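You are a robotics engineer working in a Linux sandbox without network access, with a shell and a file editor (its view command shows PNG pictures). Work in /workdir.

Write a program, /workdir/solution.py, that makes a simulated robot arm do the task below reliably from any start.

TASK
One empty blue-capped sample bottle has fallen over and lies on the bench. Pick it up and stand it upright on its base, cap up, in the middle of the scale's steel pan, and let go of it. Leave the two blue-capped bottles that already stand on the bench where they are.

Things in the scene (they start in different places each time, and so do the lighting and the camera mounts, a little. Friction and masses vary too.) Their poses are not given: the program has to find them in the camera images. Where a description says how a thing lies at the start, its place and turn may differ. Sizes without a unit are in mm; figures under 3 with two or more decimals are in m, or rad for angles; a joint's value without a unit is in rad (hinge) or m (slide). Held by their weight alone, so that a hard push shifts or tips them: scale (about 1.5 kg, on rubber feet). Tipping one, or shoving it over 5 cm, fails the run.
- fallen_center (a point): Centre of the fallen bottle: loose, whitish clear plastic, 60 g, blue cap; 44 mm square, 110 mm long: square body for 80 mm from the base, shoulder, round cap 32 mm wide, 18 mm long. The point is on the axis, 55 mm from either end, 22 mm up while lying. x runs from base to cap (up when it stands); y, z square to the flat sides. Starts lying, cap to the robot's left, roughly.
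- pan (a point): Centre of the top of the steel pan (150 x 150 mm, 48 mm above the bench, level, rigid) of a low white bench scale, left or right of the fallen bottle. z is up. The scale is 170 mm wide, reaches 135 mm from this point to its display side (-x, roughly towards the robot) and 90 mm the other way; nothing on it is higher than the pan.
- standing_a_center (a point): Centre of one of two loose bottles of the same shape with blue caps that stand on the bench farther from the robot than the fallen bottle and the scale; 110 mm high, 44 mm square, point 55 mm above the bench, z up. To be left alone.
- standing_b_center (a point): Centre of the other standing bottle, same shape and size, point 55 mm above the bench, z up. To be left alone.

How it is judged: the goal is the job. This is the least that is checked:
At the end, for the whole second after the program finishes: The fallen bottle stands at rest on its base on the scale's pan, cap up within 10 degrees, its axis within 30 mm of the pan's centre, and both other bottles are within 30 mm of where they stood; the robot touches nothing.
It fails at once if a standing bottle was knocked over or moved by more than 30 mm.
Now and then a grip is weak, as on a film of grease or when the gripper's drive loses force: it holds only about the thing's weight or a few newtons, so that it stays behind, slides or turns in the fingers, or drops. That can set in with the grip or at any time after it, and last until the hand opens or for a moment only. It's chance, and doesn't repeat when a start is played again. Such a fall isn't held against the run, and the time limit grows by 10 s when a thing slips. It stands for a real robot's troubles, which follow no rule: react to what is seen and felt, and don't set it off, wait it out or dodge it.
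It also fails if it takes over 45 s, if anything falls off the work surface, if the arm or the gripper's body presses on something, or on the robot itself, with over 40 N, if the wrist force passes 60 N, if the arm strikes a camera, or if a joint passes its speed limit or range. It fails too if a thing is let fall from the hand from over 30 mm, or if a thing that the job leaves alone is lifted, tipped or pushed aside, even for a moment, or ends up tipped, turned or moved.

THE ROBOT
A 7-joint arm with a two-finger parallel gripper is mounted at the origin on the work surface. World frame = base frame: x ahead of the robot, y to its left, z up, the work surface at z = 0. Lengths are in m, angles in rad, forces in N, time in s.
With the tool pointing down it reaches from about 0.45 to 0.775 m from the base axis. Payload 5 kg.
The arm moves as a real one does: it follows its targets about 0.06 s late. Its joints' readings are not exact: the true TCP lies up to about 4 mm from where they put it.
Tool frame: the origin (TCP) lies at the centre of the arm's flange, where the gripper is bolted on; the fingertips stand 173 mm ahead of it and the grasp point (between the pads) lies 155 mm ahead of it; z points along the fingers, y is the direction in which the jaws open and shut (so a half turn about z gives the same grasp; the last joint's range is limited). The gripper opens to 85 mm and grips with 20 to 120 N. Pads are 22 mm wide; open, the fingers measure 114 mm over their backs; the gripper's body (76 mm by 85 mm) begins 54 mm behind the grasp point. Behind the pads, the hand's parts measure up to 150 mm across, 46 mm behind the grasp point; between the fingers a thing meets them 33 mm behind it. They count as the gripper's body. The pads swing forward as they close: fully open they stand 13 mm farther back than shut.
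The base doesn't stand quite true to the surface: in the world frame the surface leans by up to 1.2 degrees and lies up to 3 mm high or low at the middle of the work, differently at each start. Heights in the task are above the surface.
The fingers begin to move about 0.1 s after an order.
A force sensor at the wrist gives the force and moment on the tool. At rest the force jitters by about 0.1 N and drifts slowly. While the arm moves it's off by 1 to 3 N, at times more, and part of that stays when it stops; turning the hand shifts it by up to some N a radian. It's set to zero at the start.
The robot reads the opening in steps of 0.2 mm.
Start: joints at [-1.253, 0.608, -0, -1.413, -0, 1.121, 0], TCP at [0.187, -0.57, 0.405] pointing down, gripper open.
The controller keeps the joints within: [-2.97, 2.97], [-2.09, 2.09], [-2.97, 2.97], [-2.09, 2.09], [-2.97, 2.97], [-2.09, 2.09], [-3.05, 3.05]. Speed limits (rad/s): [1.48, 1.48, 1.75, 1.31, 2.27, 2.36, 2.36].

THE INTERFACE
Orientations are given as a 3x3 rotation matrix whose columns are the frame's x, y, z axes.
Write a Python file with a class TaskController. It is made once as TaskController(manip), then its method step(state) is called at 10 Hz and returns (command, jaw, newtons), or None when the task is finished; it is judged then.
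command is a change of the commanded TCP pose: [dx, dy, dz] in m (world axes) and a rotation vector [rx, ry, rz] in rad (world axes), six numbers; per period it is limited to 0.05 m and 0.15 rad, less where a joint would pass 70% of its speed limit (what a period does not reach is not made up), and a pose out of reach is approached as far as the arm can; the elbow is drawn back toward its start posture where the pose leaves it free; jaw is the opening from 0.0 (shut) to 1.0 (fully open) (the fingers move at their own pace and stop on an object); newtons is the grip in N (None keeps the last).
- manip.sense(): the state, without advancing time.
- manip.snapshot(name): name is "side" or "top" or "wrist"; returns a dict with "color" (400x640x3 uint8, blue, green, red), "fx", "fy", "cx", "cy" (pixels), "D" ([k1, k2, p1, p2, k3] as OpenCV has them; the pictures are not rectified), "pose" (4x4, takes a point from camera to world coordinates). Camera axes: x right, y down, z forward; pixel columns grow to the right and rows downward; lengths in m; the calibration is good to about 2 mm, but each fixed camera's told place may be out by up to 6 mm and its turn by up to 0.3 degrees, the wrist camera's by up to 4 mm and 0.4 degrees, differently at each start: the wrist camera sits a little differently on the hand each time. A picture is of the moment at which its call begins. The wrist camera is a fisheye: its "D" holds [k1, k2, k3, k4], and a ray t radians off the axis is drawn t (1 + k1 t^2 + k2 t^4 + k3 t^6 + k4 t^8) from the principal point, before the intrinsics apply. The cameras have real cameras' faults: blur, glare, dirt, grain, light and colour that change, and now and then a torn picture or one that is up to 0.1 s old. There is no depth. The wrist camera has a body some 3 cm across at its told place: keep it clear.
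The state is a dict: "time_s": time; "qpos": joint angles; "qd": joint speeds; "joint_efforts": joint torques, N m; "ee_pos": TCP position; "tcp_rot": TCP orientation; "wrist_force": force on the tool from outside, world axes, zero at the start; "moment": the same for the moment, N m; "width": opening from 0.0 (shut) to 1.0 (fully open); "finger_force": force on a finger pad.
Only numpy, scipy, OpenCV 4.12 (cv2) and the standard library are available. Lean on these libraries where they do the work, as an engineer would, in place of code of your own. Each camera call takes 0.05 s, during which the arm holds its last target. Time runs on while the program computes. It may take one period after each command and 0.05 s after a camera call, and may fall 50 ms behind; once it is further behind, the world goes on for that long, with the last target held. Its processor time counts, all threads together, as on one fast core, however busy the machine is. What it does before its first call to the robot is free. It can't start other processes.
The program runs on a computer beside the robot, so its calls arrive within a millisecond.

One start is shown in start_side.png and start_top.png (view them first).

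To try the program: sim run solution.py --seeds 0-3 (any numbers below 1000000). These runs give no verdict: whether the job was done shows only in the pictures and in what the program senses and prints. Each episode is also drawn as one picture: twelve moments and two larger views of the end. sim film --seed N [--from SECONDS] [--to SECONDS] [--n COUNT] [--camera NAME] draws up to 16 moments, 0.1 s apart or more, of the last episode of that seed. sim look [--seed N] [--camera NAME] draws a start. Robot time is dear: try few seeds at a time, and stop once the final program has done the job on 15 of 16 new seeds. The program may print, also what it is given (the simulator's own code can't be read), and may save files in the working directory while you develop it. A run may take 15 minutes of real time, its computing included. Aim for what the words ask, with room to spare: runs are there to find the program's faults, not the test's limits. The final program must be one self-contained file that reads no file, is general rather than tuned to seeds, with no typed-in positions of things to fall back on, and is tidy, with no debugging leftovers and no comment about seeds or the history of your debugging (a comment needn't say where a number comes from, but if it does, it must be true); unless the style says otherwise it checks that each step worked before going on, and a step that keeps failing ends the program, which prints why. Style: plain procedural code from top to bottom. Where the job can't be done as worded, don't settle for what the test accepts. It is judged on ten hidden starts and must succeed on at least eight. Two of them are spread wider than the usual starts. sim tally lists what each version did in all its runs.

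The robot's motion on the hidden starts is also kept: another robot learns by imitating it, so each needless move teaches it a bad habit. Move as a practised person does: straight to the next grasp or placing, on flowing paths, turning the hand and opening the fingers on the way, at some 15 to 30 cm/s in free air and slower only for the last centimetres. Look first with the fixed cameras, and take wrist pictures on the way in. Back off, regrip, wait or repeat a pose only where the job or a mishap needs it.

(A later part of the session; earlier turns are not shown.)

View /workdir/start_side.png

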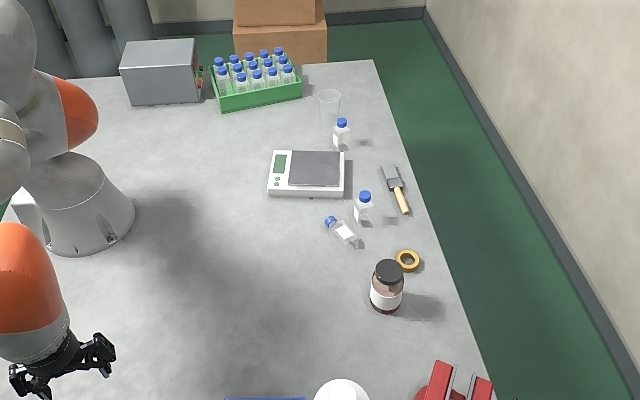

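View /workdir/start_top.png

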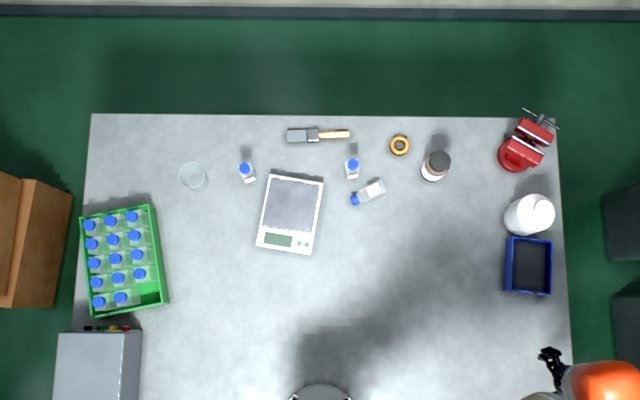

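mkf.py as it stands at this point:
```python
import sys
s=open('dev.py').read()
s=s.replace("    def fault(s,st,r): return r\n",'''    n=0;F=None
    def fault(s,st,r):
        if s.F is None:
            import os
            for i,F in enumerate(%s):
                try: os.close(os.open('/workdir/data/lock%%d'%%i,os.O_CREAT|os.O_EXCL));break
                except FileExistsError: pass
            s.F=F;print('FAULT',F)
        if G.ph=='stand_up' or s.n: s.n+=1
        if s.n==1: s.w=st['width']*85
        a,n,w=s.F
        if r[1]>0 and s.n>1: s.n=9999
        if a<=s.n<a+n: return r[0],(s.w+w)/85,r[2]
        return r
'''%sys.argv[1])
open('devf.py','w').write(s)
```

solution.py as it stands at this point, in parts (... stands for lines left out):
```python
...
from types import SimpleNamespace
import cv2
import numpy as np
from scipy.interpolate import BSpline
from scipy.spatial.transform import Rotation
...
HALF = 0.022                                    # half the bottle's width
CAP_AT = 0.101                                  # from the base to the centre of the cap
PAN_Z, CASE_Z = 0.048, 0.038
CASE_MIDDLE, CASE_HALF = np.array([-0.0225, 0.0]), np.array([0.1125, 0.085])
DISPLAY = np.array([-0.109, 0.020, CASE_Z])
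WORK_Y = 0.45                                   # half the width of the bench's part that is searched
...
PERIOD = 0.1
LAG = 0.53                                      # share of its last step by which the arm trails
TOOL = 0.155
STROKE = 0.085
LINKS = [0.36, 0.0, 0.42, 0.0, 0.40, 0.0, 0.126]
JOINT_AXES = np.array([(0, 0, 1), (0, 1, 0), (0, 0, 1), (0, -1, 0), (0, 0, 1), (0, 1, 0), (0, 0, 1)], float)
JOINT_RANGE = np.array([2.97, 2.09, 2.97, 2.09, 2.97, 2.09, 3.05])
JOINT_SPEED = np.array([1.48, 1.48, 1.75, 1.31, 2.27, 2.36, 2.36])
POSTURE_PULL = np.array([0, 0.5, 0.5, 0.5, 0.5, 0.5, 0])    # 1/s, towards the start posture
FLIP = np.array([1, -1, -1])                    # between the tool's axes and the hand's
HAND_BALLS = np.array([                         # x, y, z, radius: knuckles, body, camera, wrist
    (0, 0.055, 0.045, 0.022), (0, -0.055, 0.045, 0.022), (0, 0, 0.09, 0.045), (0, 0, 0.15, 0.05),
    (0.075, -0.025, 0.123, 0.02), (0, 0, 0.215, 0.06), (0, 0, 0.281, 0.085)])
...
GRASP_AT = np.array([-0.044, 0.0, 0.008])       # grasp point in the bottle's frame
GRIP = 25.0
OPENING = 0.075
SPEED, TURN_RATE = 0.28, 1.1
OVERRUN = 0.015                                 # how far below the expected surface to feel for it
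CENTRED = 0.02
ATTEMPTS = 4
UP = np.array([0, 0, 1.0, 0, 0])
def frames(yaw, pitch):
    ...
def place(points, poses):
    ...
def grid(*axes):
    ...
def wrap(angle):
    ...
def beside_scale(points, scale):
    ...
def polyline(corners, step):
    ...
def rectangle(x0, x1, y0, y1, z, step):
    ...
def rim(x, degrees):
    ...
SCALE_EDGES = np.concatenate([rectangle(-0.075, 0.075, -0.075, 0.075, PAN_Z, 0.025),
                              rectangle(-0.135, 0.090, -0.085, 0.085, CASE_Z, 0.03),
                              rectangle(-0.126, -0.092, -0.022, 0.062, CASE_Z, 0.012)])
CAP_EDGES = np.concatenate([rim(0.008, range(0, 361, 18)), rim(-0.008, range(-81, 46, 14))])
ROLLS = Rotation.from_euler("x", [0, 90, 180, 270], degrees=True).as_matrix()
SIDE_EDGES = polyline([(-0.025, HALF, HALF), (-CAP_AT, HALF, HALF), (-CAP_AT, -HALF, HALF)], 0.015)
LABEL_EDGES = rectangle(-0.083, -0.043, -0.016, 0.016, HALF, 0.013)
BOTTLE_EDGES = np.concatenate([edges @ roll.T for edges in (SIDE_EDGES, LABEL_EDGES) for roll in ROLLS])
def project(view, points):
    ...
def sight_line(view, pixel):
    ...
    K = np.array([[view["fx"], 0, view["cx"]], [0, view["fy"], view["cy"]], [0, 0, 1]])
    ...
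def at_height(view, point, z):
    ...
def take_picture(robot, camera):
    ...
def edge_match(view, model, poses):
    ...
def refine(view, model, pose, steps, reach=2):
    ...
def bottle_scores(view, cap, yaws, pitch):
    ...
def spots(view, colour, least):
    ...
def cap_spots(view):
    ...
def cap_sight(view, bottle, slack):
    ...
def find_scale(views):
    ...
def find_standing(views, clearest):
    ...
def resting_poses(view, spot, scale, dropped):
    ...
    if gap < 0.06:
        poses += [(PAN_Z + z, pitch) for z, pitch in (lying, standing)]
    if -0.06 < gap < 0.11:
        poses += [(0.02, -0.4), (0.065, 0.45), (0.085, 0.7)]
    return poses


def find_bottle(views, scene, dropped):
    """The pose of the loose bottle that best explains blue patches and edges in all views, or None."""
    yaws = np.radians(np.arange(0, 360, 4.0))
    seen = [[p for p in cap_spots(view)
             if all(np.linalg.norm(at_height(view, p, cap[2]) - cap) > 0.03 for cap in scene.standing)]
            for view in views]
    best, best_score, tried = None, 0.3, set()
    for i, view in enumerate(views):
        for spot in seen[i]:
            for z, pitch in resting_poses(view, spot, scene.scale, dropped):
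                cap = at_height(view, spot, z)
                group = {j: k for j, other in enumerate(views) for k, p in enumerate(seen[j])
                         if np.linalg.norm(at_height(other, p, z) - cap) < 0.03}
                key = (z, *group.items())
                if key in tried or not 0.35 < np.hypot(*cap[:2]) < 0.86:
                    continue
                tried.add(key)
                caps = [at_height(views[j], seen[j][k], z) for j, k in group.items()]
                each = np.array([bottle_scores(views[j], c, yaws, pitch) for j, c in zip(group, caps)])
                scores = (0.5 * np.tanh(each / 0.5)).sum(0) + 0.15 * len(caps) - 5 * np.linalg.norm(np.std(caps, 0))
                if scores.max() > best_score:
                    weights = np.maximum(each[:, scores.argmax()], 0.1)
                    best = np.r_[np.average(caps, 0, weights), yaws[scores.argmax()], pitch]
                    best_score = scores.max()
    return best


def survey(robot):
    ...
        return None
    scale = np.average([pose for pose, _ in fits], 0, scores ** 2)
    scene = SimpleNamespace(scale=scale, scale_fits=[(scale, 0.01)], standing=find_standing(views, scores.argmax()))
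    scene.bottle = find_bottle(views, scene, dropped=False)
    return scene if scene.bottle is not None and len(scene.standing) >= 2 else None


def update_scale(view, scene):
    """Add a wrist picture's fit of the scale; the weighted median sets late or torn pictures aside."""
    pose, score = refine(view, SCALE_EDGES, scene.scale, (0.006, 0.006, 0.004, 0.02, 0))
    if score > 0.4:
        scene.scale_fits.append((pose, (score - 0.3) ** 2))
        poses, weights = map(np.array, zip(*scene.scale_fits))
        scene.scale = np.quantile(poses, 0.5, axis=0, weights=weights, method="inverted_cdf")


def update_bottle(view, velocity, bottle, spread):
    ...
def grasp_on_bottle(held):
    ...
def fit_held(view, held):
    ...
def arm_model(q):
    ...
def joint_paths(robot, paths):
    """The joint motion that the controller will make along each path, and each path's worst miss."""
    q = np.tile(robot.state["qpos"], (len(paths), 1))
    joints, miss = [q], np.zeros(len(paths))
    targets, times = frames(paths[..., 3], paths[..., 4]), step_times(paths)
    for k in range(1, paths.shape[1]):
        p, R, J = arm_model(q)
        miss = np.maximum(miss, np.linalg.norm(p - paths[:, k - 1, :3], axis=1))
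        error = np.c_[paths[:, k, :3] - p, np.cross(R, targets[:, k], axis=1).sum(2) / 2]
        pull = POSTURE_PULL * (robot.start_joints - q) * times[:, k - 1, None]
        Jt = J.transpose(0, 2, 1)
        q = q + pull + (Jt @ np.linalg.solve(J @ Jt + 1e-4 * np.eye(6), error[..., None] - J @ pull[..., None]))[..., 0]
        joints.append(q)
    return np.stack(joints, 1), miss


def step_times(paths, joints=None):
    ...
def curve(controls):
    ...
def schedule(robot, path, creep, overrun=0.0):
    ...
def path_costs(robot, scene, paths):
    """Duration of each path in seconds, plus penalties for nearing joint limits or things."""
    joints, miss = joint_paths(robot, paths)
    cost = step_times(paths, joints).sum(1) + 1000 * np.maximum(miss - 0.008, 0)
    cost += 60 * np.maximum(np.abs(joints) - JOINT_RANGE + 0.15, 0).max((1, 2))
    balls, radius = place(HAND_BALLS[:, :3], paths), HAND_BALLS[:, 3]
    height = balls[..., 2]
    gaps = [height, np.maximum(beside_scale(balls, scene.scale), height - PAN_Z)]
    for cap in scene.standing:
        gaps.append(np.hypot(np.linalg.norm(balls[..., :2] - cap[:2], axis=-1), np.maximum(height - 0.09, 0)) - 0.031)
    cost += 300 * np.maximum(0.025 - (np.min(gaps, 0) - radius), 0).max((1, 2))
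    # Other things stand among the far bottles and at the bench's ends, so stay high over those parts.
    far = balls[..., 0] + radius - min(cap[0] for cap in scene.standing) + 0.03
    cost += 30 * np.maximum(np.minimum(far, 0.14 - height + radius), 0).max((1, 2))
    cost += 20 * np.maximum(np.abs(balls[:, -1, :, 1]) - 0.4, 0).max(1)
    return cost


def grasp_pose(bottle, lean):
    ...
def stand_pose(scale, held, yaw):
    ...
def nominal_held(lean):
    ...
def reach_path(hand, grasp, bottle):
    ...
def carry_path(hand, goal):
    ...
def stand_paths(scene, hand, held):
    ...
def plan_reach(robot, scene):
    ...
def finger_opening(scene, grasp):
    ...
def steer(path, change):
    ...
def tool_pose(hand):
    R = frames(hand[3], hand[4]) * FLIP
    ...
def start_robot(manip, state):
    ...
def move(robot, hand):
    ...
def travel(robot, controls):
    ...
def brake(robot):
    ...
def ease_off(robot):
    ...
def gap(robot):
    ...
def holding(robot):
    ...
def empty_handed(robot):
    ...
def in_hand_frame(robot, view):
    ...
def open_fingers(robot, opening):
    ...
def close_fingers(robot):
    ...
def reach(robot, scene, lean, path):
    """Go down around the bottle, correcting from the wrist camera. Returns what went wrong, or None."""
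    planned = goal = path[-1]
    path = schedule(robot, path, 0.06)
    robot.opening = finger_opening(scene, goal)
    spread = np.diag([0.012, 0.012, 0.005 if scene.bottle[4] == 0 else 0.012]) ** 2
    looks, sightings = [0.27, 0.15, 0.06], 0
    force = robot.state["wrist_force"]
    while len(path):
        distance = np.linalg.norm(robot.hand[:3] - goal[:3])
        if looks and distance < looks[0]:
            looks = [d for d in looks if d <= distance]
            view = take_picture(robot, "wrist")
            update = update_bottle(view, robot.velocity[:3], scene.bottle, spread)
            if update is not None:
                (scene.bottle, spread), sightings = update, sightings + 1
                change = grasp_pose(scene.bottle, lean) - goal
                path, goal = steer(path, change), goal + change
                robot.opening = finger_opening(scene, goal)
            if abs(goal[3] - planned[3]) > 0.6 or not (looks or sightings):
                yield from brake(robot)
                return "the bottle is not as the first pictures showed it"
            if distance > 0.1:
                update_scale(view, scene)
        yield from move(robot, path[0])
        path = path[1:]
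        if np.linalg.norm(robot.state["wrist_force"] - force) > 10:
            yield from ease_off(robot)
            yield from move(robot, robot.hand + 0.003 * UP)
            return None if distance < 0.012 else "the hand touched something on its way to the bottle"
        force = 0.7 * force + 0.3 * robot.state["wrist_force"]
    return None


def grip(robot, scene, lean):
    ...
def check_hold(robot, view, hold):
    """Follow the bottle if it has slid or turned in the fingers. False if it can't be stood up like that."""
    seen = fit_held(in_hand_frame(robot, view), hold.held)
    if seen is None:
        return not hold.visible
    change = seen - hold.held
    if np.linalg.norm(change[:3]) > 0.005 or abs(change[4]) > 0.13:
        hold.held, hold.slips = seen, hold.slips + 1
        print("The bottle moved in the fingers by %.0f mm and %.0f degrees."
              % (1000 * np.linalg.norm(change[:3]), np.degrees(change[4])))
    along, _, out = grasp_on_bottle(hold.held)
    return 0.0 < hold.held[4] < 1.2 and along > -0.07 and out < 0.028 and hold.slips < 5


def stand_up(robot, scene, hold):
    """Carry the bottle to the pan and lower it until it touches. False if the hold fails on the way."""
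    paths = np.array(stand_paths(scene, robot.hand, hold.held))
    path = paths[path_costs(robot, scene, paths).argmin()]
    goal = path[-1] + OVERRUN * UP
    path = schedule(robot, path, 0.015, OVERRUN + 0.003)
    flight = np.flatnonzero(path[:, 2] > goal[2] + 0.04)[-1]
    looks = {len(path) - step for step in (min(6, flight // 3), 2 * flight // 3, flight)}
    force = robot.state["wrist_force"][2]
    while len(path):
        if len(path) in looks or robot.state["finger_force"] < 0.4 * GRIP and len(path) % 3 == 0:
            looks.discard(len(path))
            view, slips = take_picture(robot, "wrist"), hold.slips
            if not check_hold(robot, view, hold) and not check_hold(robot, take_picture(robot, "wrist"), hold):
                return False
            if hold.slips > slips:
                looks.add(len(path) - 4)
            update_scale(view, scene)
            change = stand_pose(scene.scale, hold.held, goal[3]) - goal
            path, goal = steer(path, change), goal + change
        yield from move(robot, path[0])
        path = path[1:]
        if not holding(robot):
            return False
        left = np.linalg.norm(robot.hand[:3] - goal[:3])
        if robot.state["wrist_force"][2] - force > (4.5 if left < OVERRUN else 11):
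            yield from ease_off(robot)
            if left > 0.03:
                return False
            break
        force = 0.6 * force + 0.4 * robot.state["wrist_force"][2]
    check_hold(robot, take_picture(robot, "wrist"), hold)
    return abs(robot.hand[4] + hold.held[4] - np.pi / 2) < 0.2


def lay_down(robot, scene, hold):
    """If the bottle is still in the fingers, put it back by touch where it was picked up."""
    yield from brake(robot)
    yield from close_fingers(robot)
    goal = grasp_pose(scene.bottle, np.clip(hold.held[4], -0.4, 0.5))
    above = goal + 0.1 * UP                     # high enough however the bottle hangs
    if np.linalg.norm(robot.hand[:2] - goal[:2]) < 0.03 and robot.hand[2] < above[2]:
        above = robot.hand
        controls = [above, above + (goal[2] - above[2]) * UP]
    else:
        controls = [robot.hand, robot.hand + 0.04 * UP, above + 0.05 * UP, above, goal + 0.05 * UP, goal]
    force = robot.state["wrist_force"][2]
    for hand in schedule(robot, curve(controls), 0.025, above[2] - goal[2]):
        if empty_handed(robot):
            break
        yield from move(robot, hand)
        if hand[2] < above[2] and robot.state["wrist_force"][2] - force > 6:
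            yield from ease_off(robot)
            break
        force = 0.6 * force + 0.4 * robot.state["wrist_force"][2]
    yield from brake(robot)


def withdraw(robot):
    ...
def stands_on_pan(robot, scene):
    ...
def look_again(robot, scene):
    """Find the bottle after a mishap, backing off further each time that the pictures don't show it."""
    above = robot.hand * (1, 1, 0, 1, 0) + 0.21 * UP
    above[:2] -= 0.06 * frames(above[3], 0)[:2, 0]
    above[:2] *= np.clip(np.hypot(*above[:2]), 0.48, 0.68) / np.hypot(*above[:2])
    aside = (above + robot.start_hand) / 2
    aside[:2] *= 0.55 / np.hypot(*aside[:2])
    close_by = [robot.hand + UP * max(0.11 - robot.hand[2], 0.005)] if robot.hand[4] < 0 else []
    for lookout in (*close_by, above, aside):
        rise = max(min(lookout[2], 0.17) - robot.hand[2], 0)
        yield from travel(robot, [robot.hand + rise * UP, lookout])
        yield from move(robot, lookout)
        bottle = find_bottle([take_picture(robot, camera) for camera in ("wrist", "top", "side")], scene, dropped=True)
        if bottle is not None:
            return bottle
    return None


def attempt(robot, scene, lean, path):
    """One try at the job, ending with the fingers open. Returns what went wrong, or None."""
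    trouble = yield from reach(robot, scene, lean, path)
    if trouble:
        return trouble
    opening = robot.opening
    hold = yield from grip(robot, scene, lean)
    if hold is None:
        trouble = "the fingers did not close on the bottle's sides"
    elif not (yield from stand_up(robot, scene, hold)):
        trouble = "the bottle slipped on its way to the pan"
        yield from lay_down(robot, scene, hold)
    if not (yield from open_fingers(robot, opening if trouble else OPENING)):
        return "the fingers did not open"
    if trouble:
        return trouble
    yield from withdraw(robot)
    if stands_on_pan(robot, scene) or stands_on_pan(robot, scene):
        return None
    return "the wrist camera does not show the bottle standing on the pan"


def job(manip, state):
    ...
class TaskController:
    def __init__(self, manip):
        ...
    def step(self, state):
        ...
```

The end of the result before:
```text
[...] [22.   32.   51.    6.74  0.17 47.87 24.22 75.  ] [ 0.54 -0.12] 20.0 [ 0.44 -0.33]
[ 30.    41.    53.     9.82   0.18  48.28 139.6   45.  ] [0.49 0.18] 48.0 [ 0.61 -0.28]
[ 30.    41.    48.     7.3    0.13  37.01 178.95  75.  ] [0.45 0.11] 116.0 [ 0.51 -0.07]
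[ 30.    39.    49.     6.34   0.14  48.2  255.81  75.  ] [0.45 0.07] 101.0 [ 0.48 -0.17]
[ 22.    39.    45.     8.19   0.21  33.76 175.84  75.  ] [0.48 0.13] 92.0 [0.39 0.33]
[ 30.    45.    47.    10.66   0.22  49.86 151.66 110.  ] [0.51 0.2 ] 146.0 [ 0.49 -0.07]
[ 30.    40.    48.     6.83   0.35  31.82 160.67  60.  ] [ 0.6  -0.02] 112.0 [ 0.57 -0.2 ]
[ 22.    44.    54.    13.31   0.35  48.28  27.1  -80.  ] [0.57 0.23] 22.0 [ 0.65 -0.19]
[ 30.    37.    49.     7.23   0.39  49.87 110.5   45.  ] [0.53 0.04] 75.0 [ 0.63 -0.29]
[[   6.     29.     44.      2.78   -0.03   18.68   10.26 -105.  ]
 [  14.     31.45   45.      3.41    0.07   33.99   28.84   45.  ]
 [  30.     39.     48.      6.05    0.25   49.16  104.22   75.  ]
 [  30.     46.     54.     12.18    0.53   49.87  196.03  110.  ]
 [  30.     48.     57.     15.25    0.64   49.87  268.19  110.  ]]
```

```bash
cd /workdir; python3 - <<'E'
s=open('solution.py').read()
def rep(a,b):
    global s
    assert s.count(a)==1,a
    s=s.replace(a,b)
rep('''        miss = np.maximum(miss, np.linalg.norm(p - paths[:, k - 1, :3], axis=1))
''','''        # One linear step per pose leaves an error that grows with the step; only the excess is a miss.
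        miss = np.maximum(miss, np.linalg.norm(p - paths[:, k - 1, :3], axis=1) - 0.08 * times[:, max(k - 2, 0)])
''')
rep("1000 * np.maximum(miss - 0.008, 0)","1000 * np.maximum(miss - 0.002, 0)")
open('solution.py','w').write(s)
E
python3 t3.py | tail -25; sed -i 's/^gspy(.stand_up.,su)/gspy("stand_up",su)/' dev.py; rm -f data/lock*; python3 mkf.py "[(9,99,.55),(14,1,1.0),(22,99,.6),(5,1,1.5)]"; sim run devf.py --seeds 24-27 | grep -v update_b
```

```text
[ 22.    41.    45.     0.     0.07  49.87 163.56  75.  ] [0.46 0.09] 122.0 [0.43 0.33]
[ 22.    38.    51.     0.     0.02  42.17 268.19  45.  ] [ 0.44 -0.13] 101.0 [ 0.49 -0.33]
[  6.    43.    44.     0.     0.05  45.95  99.12 110.  ] [0.45 0.  ] 137.0 [0.44 0.19]
[ 22.    39.    45.     0.     0.03  49.87 140.43  75.  ] [ 0.45 -0.04] 109.0 [0.49 0.2 ]
[ 30.    40.    54.     0.     0.06  48.28 176.84 110.  ] [0.45 0.18] 54.0 [ 0.45 -0.21]
[ 6.   43.   47.    0.    0.07 48.28 10.26 75.  ] [ 0.44 -0.13] 136.0 [0.62 0.27]
[ 6.   43.   45.    0.    0.06 49.87 60.62 90.  ] [ 0.45 -0.11] 134.0 [0.46 0.26]
[ 14.    43.    53.     0.     0.02  48.28 156.86  45.  ] [0.46 0.04] 131.0 [ 0.62 -0.33]
[  14.     33.     47.      0.     -0.03   49.16  107.56 -105.  ] [ 0.46 -0.11] 163.0 [ 0.39 -0.32]
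[[   6.     29.     44.      0.     -0.03   18.68   10.26 -105.  ]
 [  14.     31.45   45.      0.      0.07   33.99   28.84  -80.  ]
 [  30.     39.     48.      0.      0.25   49.16  104.22   75.  ]
 [  30.     46.     54.      0.      0.53   49.87  196.03  110.  ]
 [  30.     48.     59.      1.74    0.64   49.87  268.19  110.  ]]
seed 24: ran (12.15 s)
  peaks (forces smoothed over 0.04 s; joint_speed as a share of its limit): {'wrist_N': 6.97, 'joint_speed': 0.48}
  printed:
    0.0 survey [447.5 247.7  -0.  -11.5   0. ] [ 621.  -200.7   22.    72.     0. ]
    0.0 plan_reach 72.0 30.0
    FAULT (9, 99, 0.55)
    3.6 reach None
    4.0 fit_held [43.8  1.7 12.9  0.  33.8]
    4.7 fit_held [42.6  3.1 10.4  0.  33.3]
    5.2 fit_held [42.6  3.1 10.4  0.  32.9]
    5.5 fit_held [42.8  3.1 10.7  0.  32.9]
    5.7 fit_held [42.8  3.3 10.7  0.  32.8]
    5.9 fit_held [42.8  3.3 10.7  0.  32.9]
    6.2 fit_held [42.3  3.3 10.4  0.  31. ]
    6.6 fit_held [43.8  2.7 12.1  0.  32.9]
    7.0 fit_held [42.6  3.1 10.4  0.  30.6]
    7.3 fit_held [43.3  2.9 11.9  0.  31.7]
    7.7 fit_held [43.6  2.7 12.2  0.  31.8]
    8.0 fit_held [43.6  2.7 11.9  0.  32.3]
    8.3 fit_held [43.6  2.5 11.9  0.  32.3]
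    8.7 fit_held [43.6  2.5 11.9  0.  32.3]
    9.1 fit_held [43.6  2.4 11.9  0.  32.3]
    9.4 fit_held [45.4  2.5 11.7  0.  31.5]
    9.8 fit_held [49.4  2.5 14.6  0.  32.5]
    The bottle moved in the fingers by 6 mm and 3 degrees.
    9.8 stand_up True [460.7 235.4 106.9 104.   60. ] err [-1.1  1.2 -8.4] scale z [10.6  1.8 12.4 18.2 17.2 15.  13.2] [456.5 245.3  17.2 -11.1   0. ]
    10.7 withdraw
    Done: the bottle stands on the pan.
    log 542781380
seed 25: ran (15.9 s)
  peaks (forces smoothed over 0.04 s; joint_speed as a share of its limit): {'wrist_N': 27.07, 'joint_speed': 0.62}
  printed:
    0.0 survey [ 437.7 -196.     0.     7.9    0. ] [611.3  53.8  22.   48.    0. ]
    0.0 plan_reach 48.0 30.0
    FAULT (5, 1, 1.5)
    4.0 reach None
    4.3 fit_held [42.7  1.7 15.6  0.  27.1]
    5.0 fit_held [ 56.8   1.6 -16.5   0.   28.5]
    The bottle moved in the fingers by 35 mm and -1 degrees.
    5.0 fit_held [70.  -7.3 13.6  0.   6.8]
    The bottle moved in the fingers by 34 mm and -22 degrees.
    5.0 stand_up False [569.1   0.7 123.7  52.9 -19.5] err [175.6 244.7 -57.5] scale z [10.6  0. ] [ 444.9 -188.8   10.6    9.2    0. ]
    5.7 lay_down
    Looking again: the bottle slipped on its way to the pan.
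    6.5 look_again [623.6  29.1  22.   24.    0. ]
    6.5 plan_reach 24.0 30.0
    8.4 reach None
    8.8 fit_held [43.8  1.7 16.   0.  26.2]
    9.5 fit_held [44.   2.5 17.   0.  27.1]
    10.6 fit_held [44.2  1.9 18.5  0.  30.8]
    11.5 fit_held [44.2  1.9 18.5  0.  31. ]
    11.8 fit_held [44.2  1.4 18.5  0.  29. ]
    13.5 fit_held [42.3  1.1 16.6  0.  26.2]
    13.5 stand_up True [ 443.3 -196.8  113.4   67.    60. ] err [ 0.1  0.3 -0. ] scale z [10.6  0. ] [ 444.9 -188.8   10.6    9.2    0. ]
    14.4 withdraw
    Done: the bottle stands on the pan.
    log 760525002
seed 26: ran (18.35 s, 0.05 s of it while the program computed)
  peaks (forces smoothed over 0.04 s; joint_speed as a share of its limit): {'wrist_N': 26.6, 'joint_speed': 0.6}
  printed:
    0.0 survey [ 503.9 -145.2   -0.    -9.7    0. ] [566.4 285.2  22.  124.    0. ]
    0.0 plan_reach 124.0 30.0
    FAULT (14, 1, 1.0)
    4.8 reach None
    5.2 fit_held [43.1  0.2 12.6  0.  28.2]
    5.8 fit_held [42.7  0.7 11.6  0.  26.7]
    6.7 fit_held [42.1  0.8 10.4  0.  31. ]
    6.9 stand_up False [540.3  17.3 162.6 103.5  25.7] err [ 31.5 208.2  42.3] scale z [-0.8  1. ] [ 502.7 -145.2   -0.8  -10.     0. ]
    7.5 lay_down
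    Looking again: the bottle slipped on its way to the pan.
    9.0 look_again [606.5 123.8  22.   68.    0. ]
    9.0 plan_reach 68.0 30.0
    11.3 reach None
    11.8 fit_held [42.6  0.  13.6  0.  29.2]
    12.4 fit_held [42.8 -0.2 14.5  0.  30.6]
    13.2 fit_held [42.8 -0.2 14.5  0.  31.8]
    14.0 fit_held [43.  -0.2 15.4  0.  30.5]
    15.9 fit_held [42.8 -0.2 14.5  0.  30. ]
    15.9 stand_up True [ 506.7 -152.6  105.5   94.2   60. ] err [ 0.   0.1 -0.1] scale z [-0.8  1.   0.6  2. ] [ 506.  -143.1    0.6   -9.7    0. ]
    16.9 withdraw
    Done: the bottle stands on the pan.
    log 760623152
seed 27: ran (13.15 s)
  peaks (forces smoothed over 0.04 s; joint_speed as a share of its limit): {'wrist_N': 7.46, 'joint_speed': 0.6}
  printed:
    0.0 survey [479.8 149.4   0.   -8.5   0. ] [497.8 -23.7  22.   72.    0. ]
    0.0 plan_reach 72.0 30.0
    FAULT (22, 99, 0.6)
    3.6 reach None
    4.0 fit_held [41.7 -1.7 12.6  0.  28.5]
    4.7 fit_held [41.9 -2.7 12.9  0.  28.7]
    5.3 fit_held [41.9 -2.9 13.6  0.  33.8]
    6.0 fit_held [42.1 -3.1 14.4  0.  33.3]
    6.7 fit_held [26.2 -2.9  6.9  0.  31.1]
    The bottle moved in the fingers by 16 mm and 1 degrees.
    7.0 fit_held [24.6 -3.4  9.4  0.  33.9]
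    7.2 fit_held [20.4 -2.8  6.5  0.  31.3]
    The bottle moved in the fingers by 6 mm and 0 degrees.
    7.4 fit_held [19.4 -2.8  6.2  0.  31.3]
    7.7 fit_held [18.8 -3.   7.7  0.  32.5]
    7.8 fit_held [19.2 -2.8  7.6  0.  32.5]
    8.2 fit_held [22.1 -2.6  9.   0.  32.3]
    8.5 fit_held [27.3 -3.1 14.1  0.  32.1]
    The bottle moved in the fingers by 10 mm and 1 degrees.
    8.8 fit_held [34.5 -2.7 19.5  0.  33.1]
    The bottle moved in the fingers by 9 mm and 1 degrees.
    9.0 fit_held [38.6 -2.6 23.4  0.  33.9]
    The bottle moved in the fingers by 6 mm and 1 degrees.
    9.0 fit_held [38.6 -2.6 23.4  0.  33.5]
    9.0 stand_up False [475.4 152.8 106.2  92.5  57.6] err [-0.4 -2.   2.9] scale z [1.4 0.6 2.2 3.2 3.2] [478.3 155.4   2.2  -7.8   0. ]
    10.1 lay_down
    Looking again: the bottle slipped on its way to the pan.
    11.6 look_again [478.2 150.3 149.   92.   90. ]
    Done: the bottle stands on the pan.
    log 580338973
seed 24 drawn, picture: /workdir/pics/film_36_24.png
seed 25 drawn, picture: /workdir/pics/film_36_25.png
seed 26 drawn, picture: /workdir/pics/film_36_26.png
seed 27 drawn, picture: /workdir/pics/film_36_27.png
4 run
```

```bash
cd /workdir; python3 - <<'E'
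s=open('solution.py').read()
def rep(a,b):
    global s
    assert s.count(a)==1,a
    s=s.replace(a,b)
rep('''    along, _, out = grasp_on_bottle(hold.held)
    return 0.0 < hold.held[4] < 1.2 and along > -0.07 and out < 0.028 and hold.slips < 5''','''    lean, height = hold.held[4], CAP_AT + grasp_on_bottle(hold.held)[0]
    lowest = height + min(-0.022, 0.054 * np.sin(lean) - 0.04 * np.cos(lean))      # fingertip or body, over the pan
    return 0.0 < lean < 1.2 and lowest > 0.008 and hold.slips < 6''')
rep('''            update_scale(view, scene)
            change = stand_pose(scene.scale, hold.held, goal[3]) - goal
''','''            if left > 0.03:
                update_scale(view, scene)
            change = stand_pose(scene.scale, hold.held, goal[3]) - goal
            if left < OVERRUN and change[2] < -0.003 and abs(change[4]) < 0.1:
                break                           # the pan is pushing the bottle up through a weak grip
''')
rep('''    force = robot.state["wrist_force"][2]
    while len(path):
        if len(path) in looks''','''    force, left = robot.state["wrist_force"][2], np.inf
    while len(path):
        if len(path) in looks''')
rep('''    if trouble:
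        return trouble
    yield from withdraw(robot)''','''    if trouble and robot.hand[4] < 0.4:         # otherwise the bottle may be standing between the fingers
        return trouble
    yield from withdraw(robot)''')
rep('''    return "the wrist camera does not''','''    return trouble or "the wrist camera does not''')
rep("def find_bottle(views, scene, dropped):","def find_bottle(views, scene, dropped, witnesses=1):")
rep("if key in tried or not","if key in tried or len(group) < witnesses or not")
rep('''        bottle = find_bottle([take_picture(robot, camera) for camera in ("wrist", "top", "side")], scene, dropped=True)
''','''        views = [take_picture(robot, camera) for camera in ("wrist", "top", "side")]
        bottle = find_bottle(views, scene, dropped=True, witnesses=1 if lookout is aside else 2)
''')
rep("0.005 if scene.bottle[4] == 0","0.006 if scene.bottle[4] == 0")
open('solution.py','w').write(s)
E
cat >> dev.py <<'E'
spy('refine',lambda r,v,m,p,*a:(f(r[0]),round(float(r[1]),2)) if m is S.CAP_EDGES and p[4]==np.pi/2 else None)
E
rm -f data/lock*; python3 mkf.py "[(17,1,2.0),(19,1,2),(22,99,.6),(16,1,1.5)]"; sim run devf.py --seeds 28-31 | grep -v 'fit_held'
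```

```text
seed 28: ran (18.7 s)
  peaks (forces smoothed over 0.04 s; joint_speed as a share of its limit): {'wrist_N': 21.94, 'joint_speed': 0.61}
  printed:
    0.0 survey [ 609.  -188.2   -0.    12.8    0. ] [585.6 174.3  22.   48.    0. ]
    0.0 plan_reach 48.0 30.0
    FAULT (17, 1, 2.0)
    2.6 update_bottle [586.2 175.6  22.2  49.    0. ]
    3.2 update_bottle [584.1 175.1  21.9  50.    0. ]
    3.7 update_bottle [583.9 172.3  23.3  50.    0. ]
    4.2 reach None
    6.7 stand_up False [591.2 -91.3 163.2  55.9  35.6] err [ -5.9 126.5  53.1] scale z [-3.  -3.8] [ 610.5 -184.9   -3.    13.2    0. ]
    7.3 lay_down
    8.6 withdraw
    Looking again: the bottle slipped on its way to the pan.
    9.8 look_again [533.7 172.3  22.   88.    0. ]
    9.8 plan_reach 88.0 30.0
    10.7 update_bottle [531.8 172.6  22.2  87.    0. ]
    11.4 update_bottle [531.1 169.5  22.5  86.    0. ]
    11.8 update_bottle [531.4 167.2  23.8  87.    0. ]
    12.4 reach None
    16.3 stand_up True [ 606.  -193.   112.    58.1   60. ] err [ 0.2  0.2 10.4] scale z [-3.  -3.8 -4. ] [ 610.5 -184.9   -3.    13.2    0. ]
    17.2 withdraw
    17.2 refine [ 612.9 -176.3  147.3   58.1   90. ] 0.85
    Done: the bottle stands on the pan.
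    log 9279525366
seed 29: ran (23.25 s)
  peaks (forces smoothed over 0.04 s; joint_speed as a share of its limit): {'wrist_N': 16.51, 'joint_speed': 0.61}
  printed:
    0.0 survey [ 402.6 -153.5   -0.    -3.3    0. ] [639.6 156.8  22.   60.    0. ]
    0.0 plan_reach 60.0 14.0
    FAULT (16, 1, 1.5)
    2.7 update_bottle [637.2 160.9  22.8  60.    0. ]
    3.4 update_bottle [637.5 159.1  23.5  60.    0. ]
    3.8 update_bottle [637.3 156.1  24.9  60.    0. ]
    4.3 reach None
    6.7 stand_up False [505.6 -24.7 164.   65.3  36.5] err [121.7 166.5  38. ] scale z [2.6] [ 403.8 -152.     2.6   -1.6    0. ]
    7.2 lay_down
    8.5 withdraw
    8.5 refine [ 416.6 -138.4  152.3   65.4   90. ] 0.04
    Looking again: the bottle slipped on its way to the pan.
    9.7 look_again [521.6  63.5  20.   60.  -22.9]
    9.7 plan_reach 60.0 30.0
    9.7 update_bottle [520.4  67.2  21.7  60.  -22.9]
    11.1 update_bottle [520.   65.7  25.1  60.  -22.9]
    11.7 update_bottle [520.2  65.3  25.5  60.  -22.9]
    12.2 reach None
    16.5 stand_up True [ 401.4 -186.7  127.6   89.2   25.1] err [ 0.1 -0.   3.6] scale z [2.6 6.6 4.8 5.8 4.8] [ 403.8 -153.5    4.8   -2.6    0. ]
    17.6 withdraw
    17.6 refine [ 401.9 -175.7  158.3   89.2   90. ] 1.04
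    17.6 refine [ 401.7 -175.9  158.3   89.2   90. ] 1.05
    Looking again: the wrist camera does not show the bottle standing on the pan.
    18.6 look_again [ 399.7 -174.2  149.   112.    90. ]
    18.6 plan_reach 112.0 30.0
    18.6 update_bottle [ 399.2 -172.4  149.4  112.    90. ]
    19.9 update_bottle [ 400.1 -172.8  153.1  112.    90. ]
    20.5 reach None
    21.8 withdraw
    21.8 refine [ 401.7 -173.   152.9  112.    90. ] 0.82
    Done: the bottle stands on the pan.
    log 9471429255
seed 30: ran (19.4 s)
  peaks (forces smoothed over 0.04 s; joint_speed as a share of its limit): {'wrist_N': 11.72, 'joint_speed': 0.61}
  printed:
    0.0 survey [ 484.7 -227.3   -0.   -11.     0. ] [480.2 179.9  22.   84.    0. ]
    0.0 plan_reach 84.0 30.0
    FAULT (19, 1, 2)
    2.5 update_bottle [479.5 181.8  22.3  83.    0. ]
    3.1 update_bottle [479.5 181.   22.6  83.    0. ]
    3.6 update_bottle [479.9 180.3  23.4  82.    0. ]
    4.2 reach None
    6.8 stand_up False [ 476.2 -142.6  164.    69.    40. ] err [  3.4 121.8  49.1] scale z [-2.6 -0. ] [ 483.5 -222.5   -2.6  -11.2    0. ]
    7.4 lay_down
    8.7 withdraw
    8.7 refine [ 509.2 -241.   149.1   68.2   90. ] 0.26
    8.7 refine [ 497.8 -239.8  151.7   68.2   90. ] 0.0
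    Looking again: the bottle slipped on its way to the pan.
    10.0 look_again [431.8   8.6  22.  128.    0. ]
    10.0 plan_reach 128.0 14.0
    10.6 update_bottle [432.5  10.6  22.3 128.    0. ]
    11.4 update_bottle [433.5  11.1  23.1 130.    0. ]
    11.8 update_bottle [433.9  11.2  23.8 127.    0. ]
    12.4 reach None
    17.0 stand_up True [ 474.6 -229.8  105.9   35.1   76. ] err [0.1 0.1 3.9] scale z [-2.6 -0.  -4.  -3. ] [ 483.5 -224.    -3.   -11.5    0. ]
    17.9 withdraw
    17.9 refine [ 486.1 -221.5  147.6   35.1   90. ] 0.87
    Done: the bottle stands on the pan.
    log 9238126890
seed 31: ran (36.9 s, 0.05 s of it while the program computed)
  peaks (forces smoothed over 0.04 s; joint_speed as a share of its limit): {'wrist_N': 20.4, 'joint_speed': 0.6}
  printed:
    0.0 survey [626.6 162.    0.   -9.3   0. ] [ 589.1 -121.2   22.   100.     0. ]
    0.0 plan_reach 100.0 30.0
    FAULT (22, 99, 0.6)
    2.3 update_bottle [ 590.7 -119.5   22.2  103.     0. ]
    3.0 update_bottle [ 590.8 -118.9   21.7  101.     0. ]
    3.5 update_bottle [ 589.5 -120.    21.1  101.     0. ]
    4.0 reach None
    The bottle moved in the fingers by 5 mm and -36 degrees.
    The bottle moved in the fingers by 8 mm and -11 degrees.
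    The bottle moved in the fingers by 6 mm and -22 degrees.
    9.6 stand_up False [622.5 144.8 101.3  89.5  42.4] err [ -2.3  14.4 -10.1] scale z [5.  4.2] [626.6 168.    5.   -9.3   0. ]
    10.2 lay_down
    11.2 withdraw
    11.2 refine [637.6 152.3 149.5  89.5  90. ] 0.29
    11.2 refine [637.4 152.3 149.5  89.5  90. ] 0.29
    Looking again: the bottle slipped on its way to the pan.
    12.6 look_again [627.3 205.9  70.   88.    0. ]
    12.6 plan_reach 88.0 30.0
    12.6 update_bottle [626.5 207.2  70.1  90.    0. ]
    13.6 update_bottle [626.6 206.7  71.   89.    0. ]
    14.0 update_bottle [626.9 205.6  73.2  89.    0. ]
    14.6 reach None
    18.2 stand_up True [620.7 138.2 120.8  90.   25.1] err [ 0.   0.3 -0.6] scale z [ 5.   4.2  2.  -0.6 -0.6  2. ] [625.4 168.    2.   -9.3   0. ]
    19.3 withdraw
    19.3 refine [634.7 201.9 149.9  90.   90. ] 0.21
    19.3 refine [634.4 202.  149.5  90.   90. ] 0.21
    Looking again: the wrist camera does not show the bottle standing on the pan.
    20.3 look_again [624.7 239.3  70.   88.    0. ]
    20.3 plan_reach 88.0 30.0
    20.3 update_bottle [625.1 240.9  70.2  89.    0. ]
    21.3 update_bottle [624.8 240.1  71.5  86.    0. ]
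    21.8 update_bottle [625.3 238.4  74.3  88.    0. ]
    22.3 reach None
    25.8 stand_up True [620.3 138.1 121.8  90.   25.9] err [0.  0.3 2.6] scale z [ 5.   4.2  2.  -0.6 -0.6  2.   0.6 -1.2 -4.8 -0.2  1.6] [625.4 168.    0.6  -9.3   0. ]
    26.9 withdraw
    26.9 refine [632.8 207.3 145.2  90.   90. ] 0.23
    26.9 refine [632.8 207.5 145.2  90.   90. ] 0.25
    Looking again: the wrist camera does not show the bottle standing on the pan.
    27.9 look_again [623.7 240.4  70.   88.    0. ]
    27.9 plan_reach 88.0 30.0
    27.9 update_bottle [623.1 242.   70.2  90.    0. ]
    28.9 update_bottle [622.9 241.2  71.4  90.    0. ]
    29.4 update_bottle [623.4 239.7  74.   89.    0. ]
    29.9 reach None
    33.3 stand_up True [620.1 138.2 122.1  90.   25.9] err [0.  0.2 3.9] scale z [ 5.   4.2  2.  -0.6 -0.6  2.   0.6 -1.2 -4.8 -0.2  1.6 -0.2 -1.  -9.   0.8  1.6] [625.4 168.   -0.2  -9.3   0. ]
    34.4 withdraw
    34.4 refine [632.2 202.9 143.5  90.   90. ] 0.23
    34.4 refine [630.7 208.5 143.5  90.   90. ] 0.24
    Looking again: the wrist camera does not show the bottle standing on the pan.
    35.4 look_again [627.9 240.8  70.   88.    0. ]
    Giving up after 4 attempts: the wrist camera does not show the bottle standing on the pan.
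    log 9362586990
seed 28 drawn, picture: /workdir/pics/film_40_28.png
seed 29 drawn, picture: /workdir/pics/film_40_29.png
seed 30 drawn, picture: /workdir/pics/film_40_30.png
seed 31 drawn, picture: /workdir/pics/film_40_31.png
4 run
```

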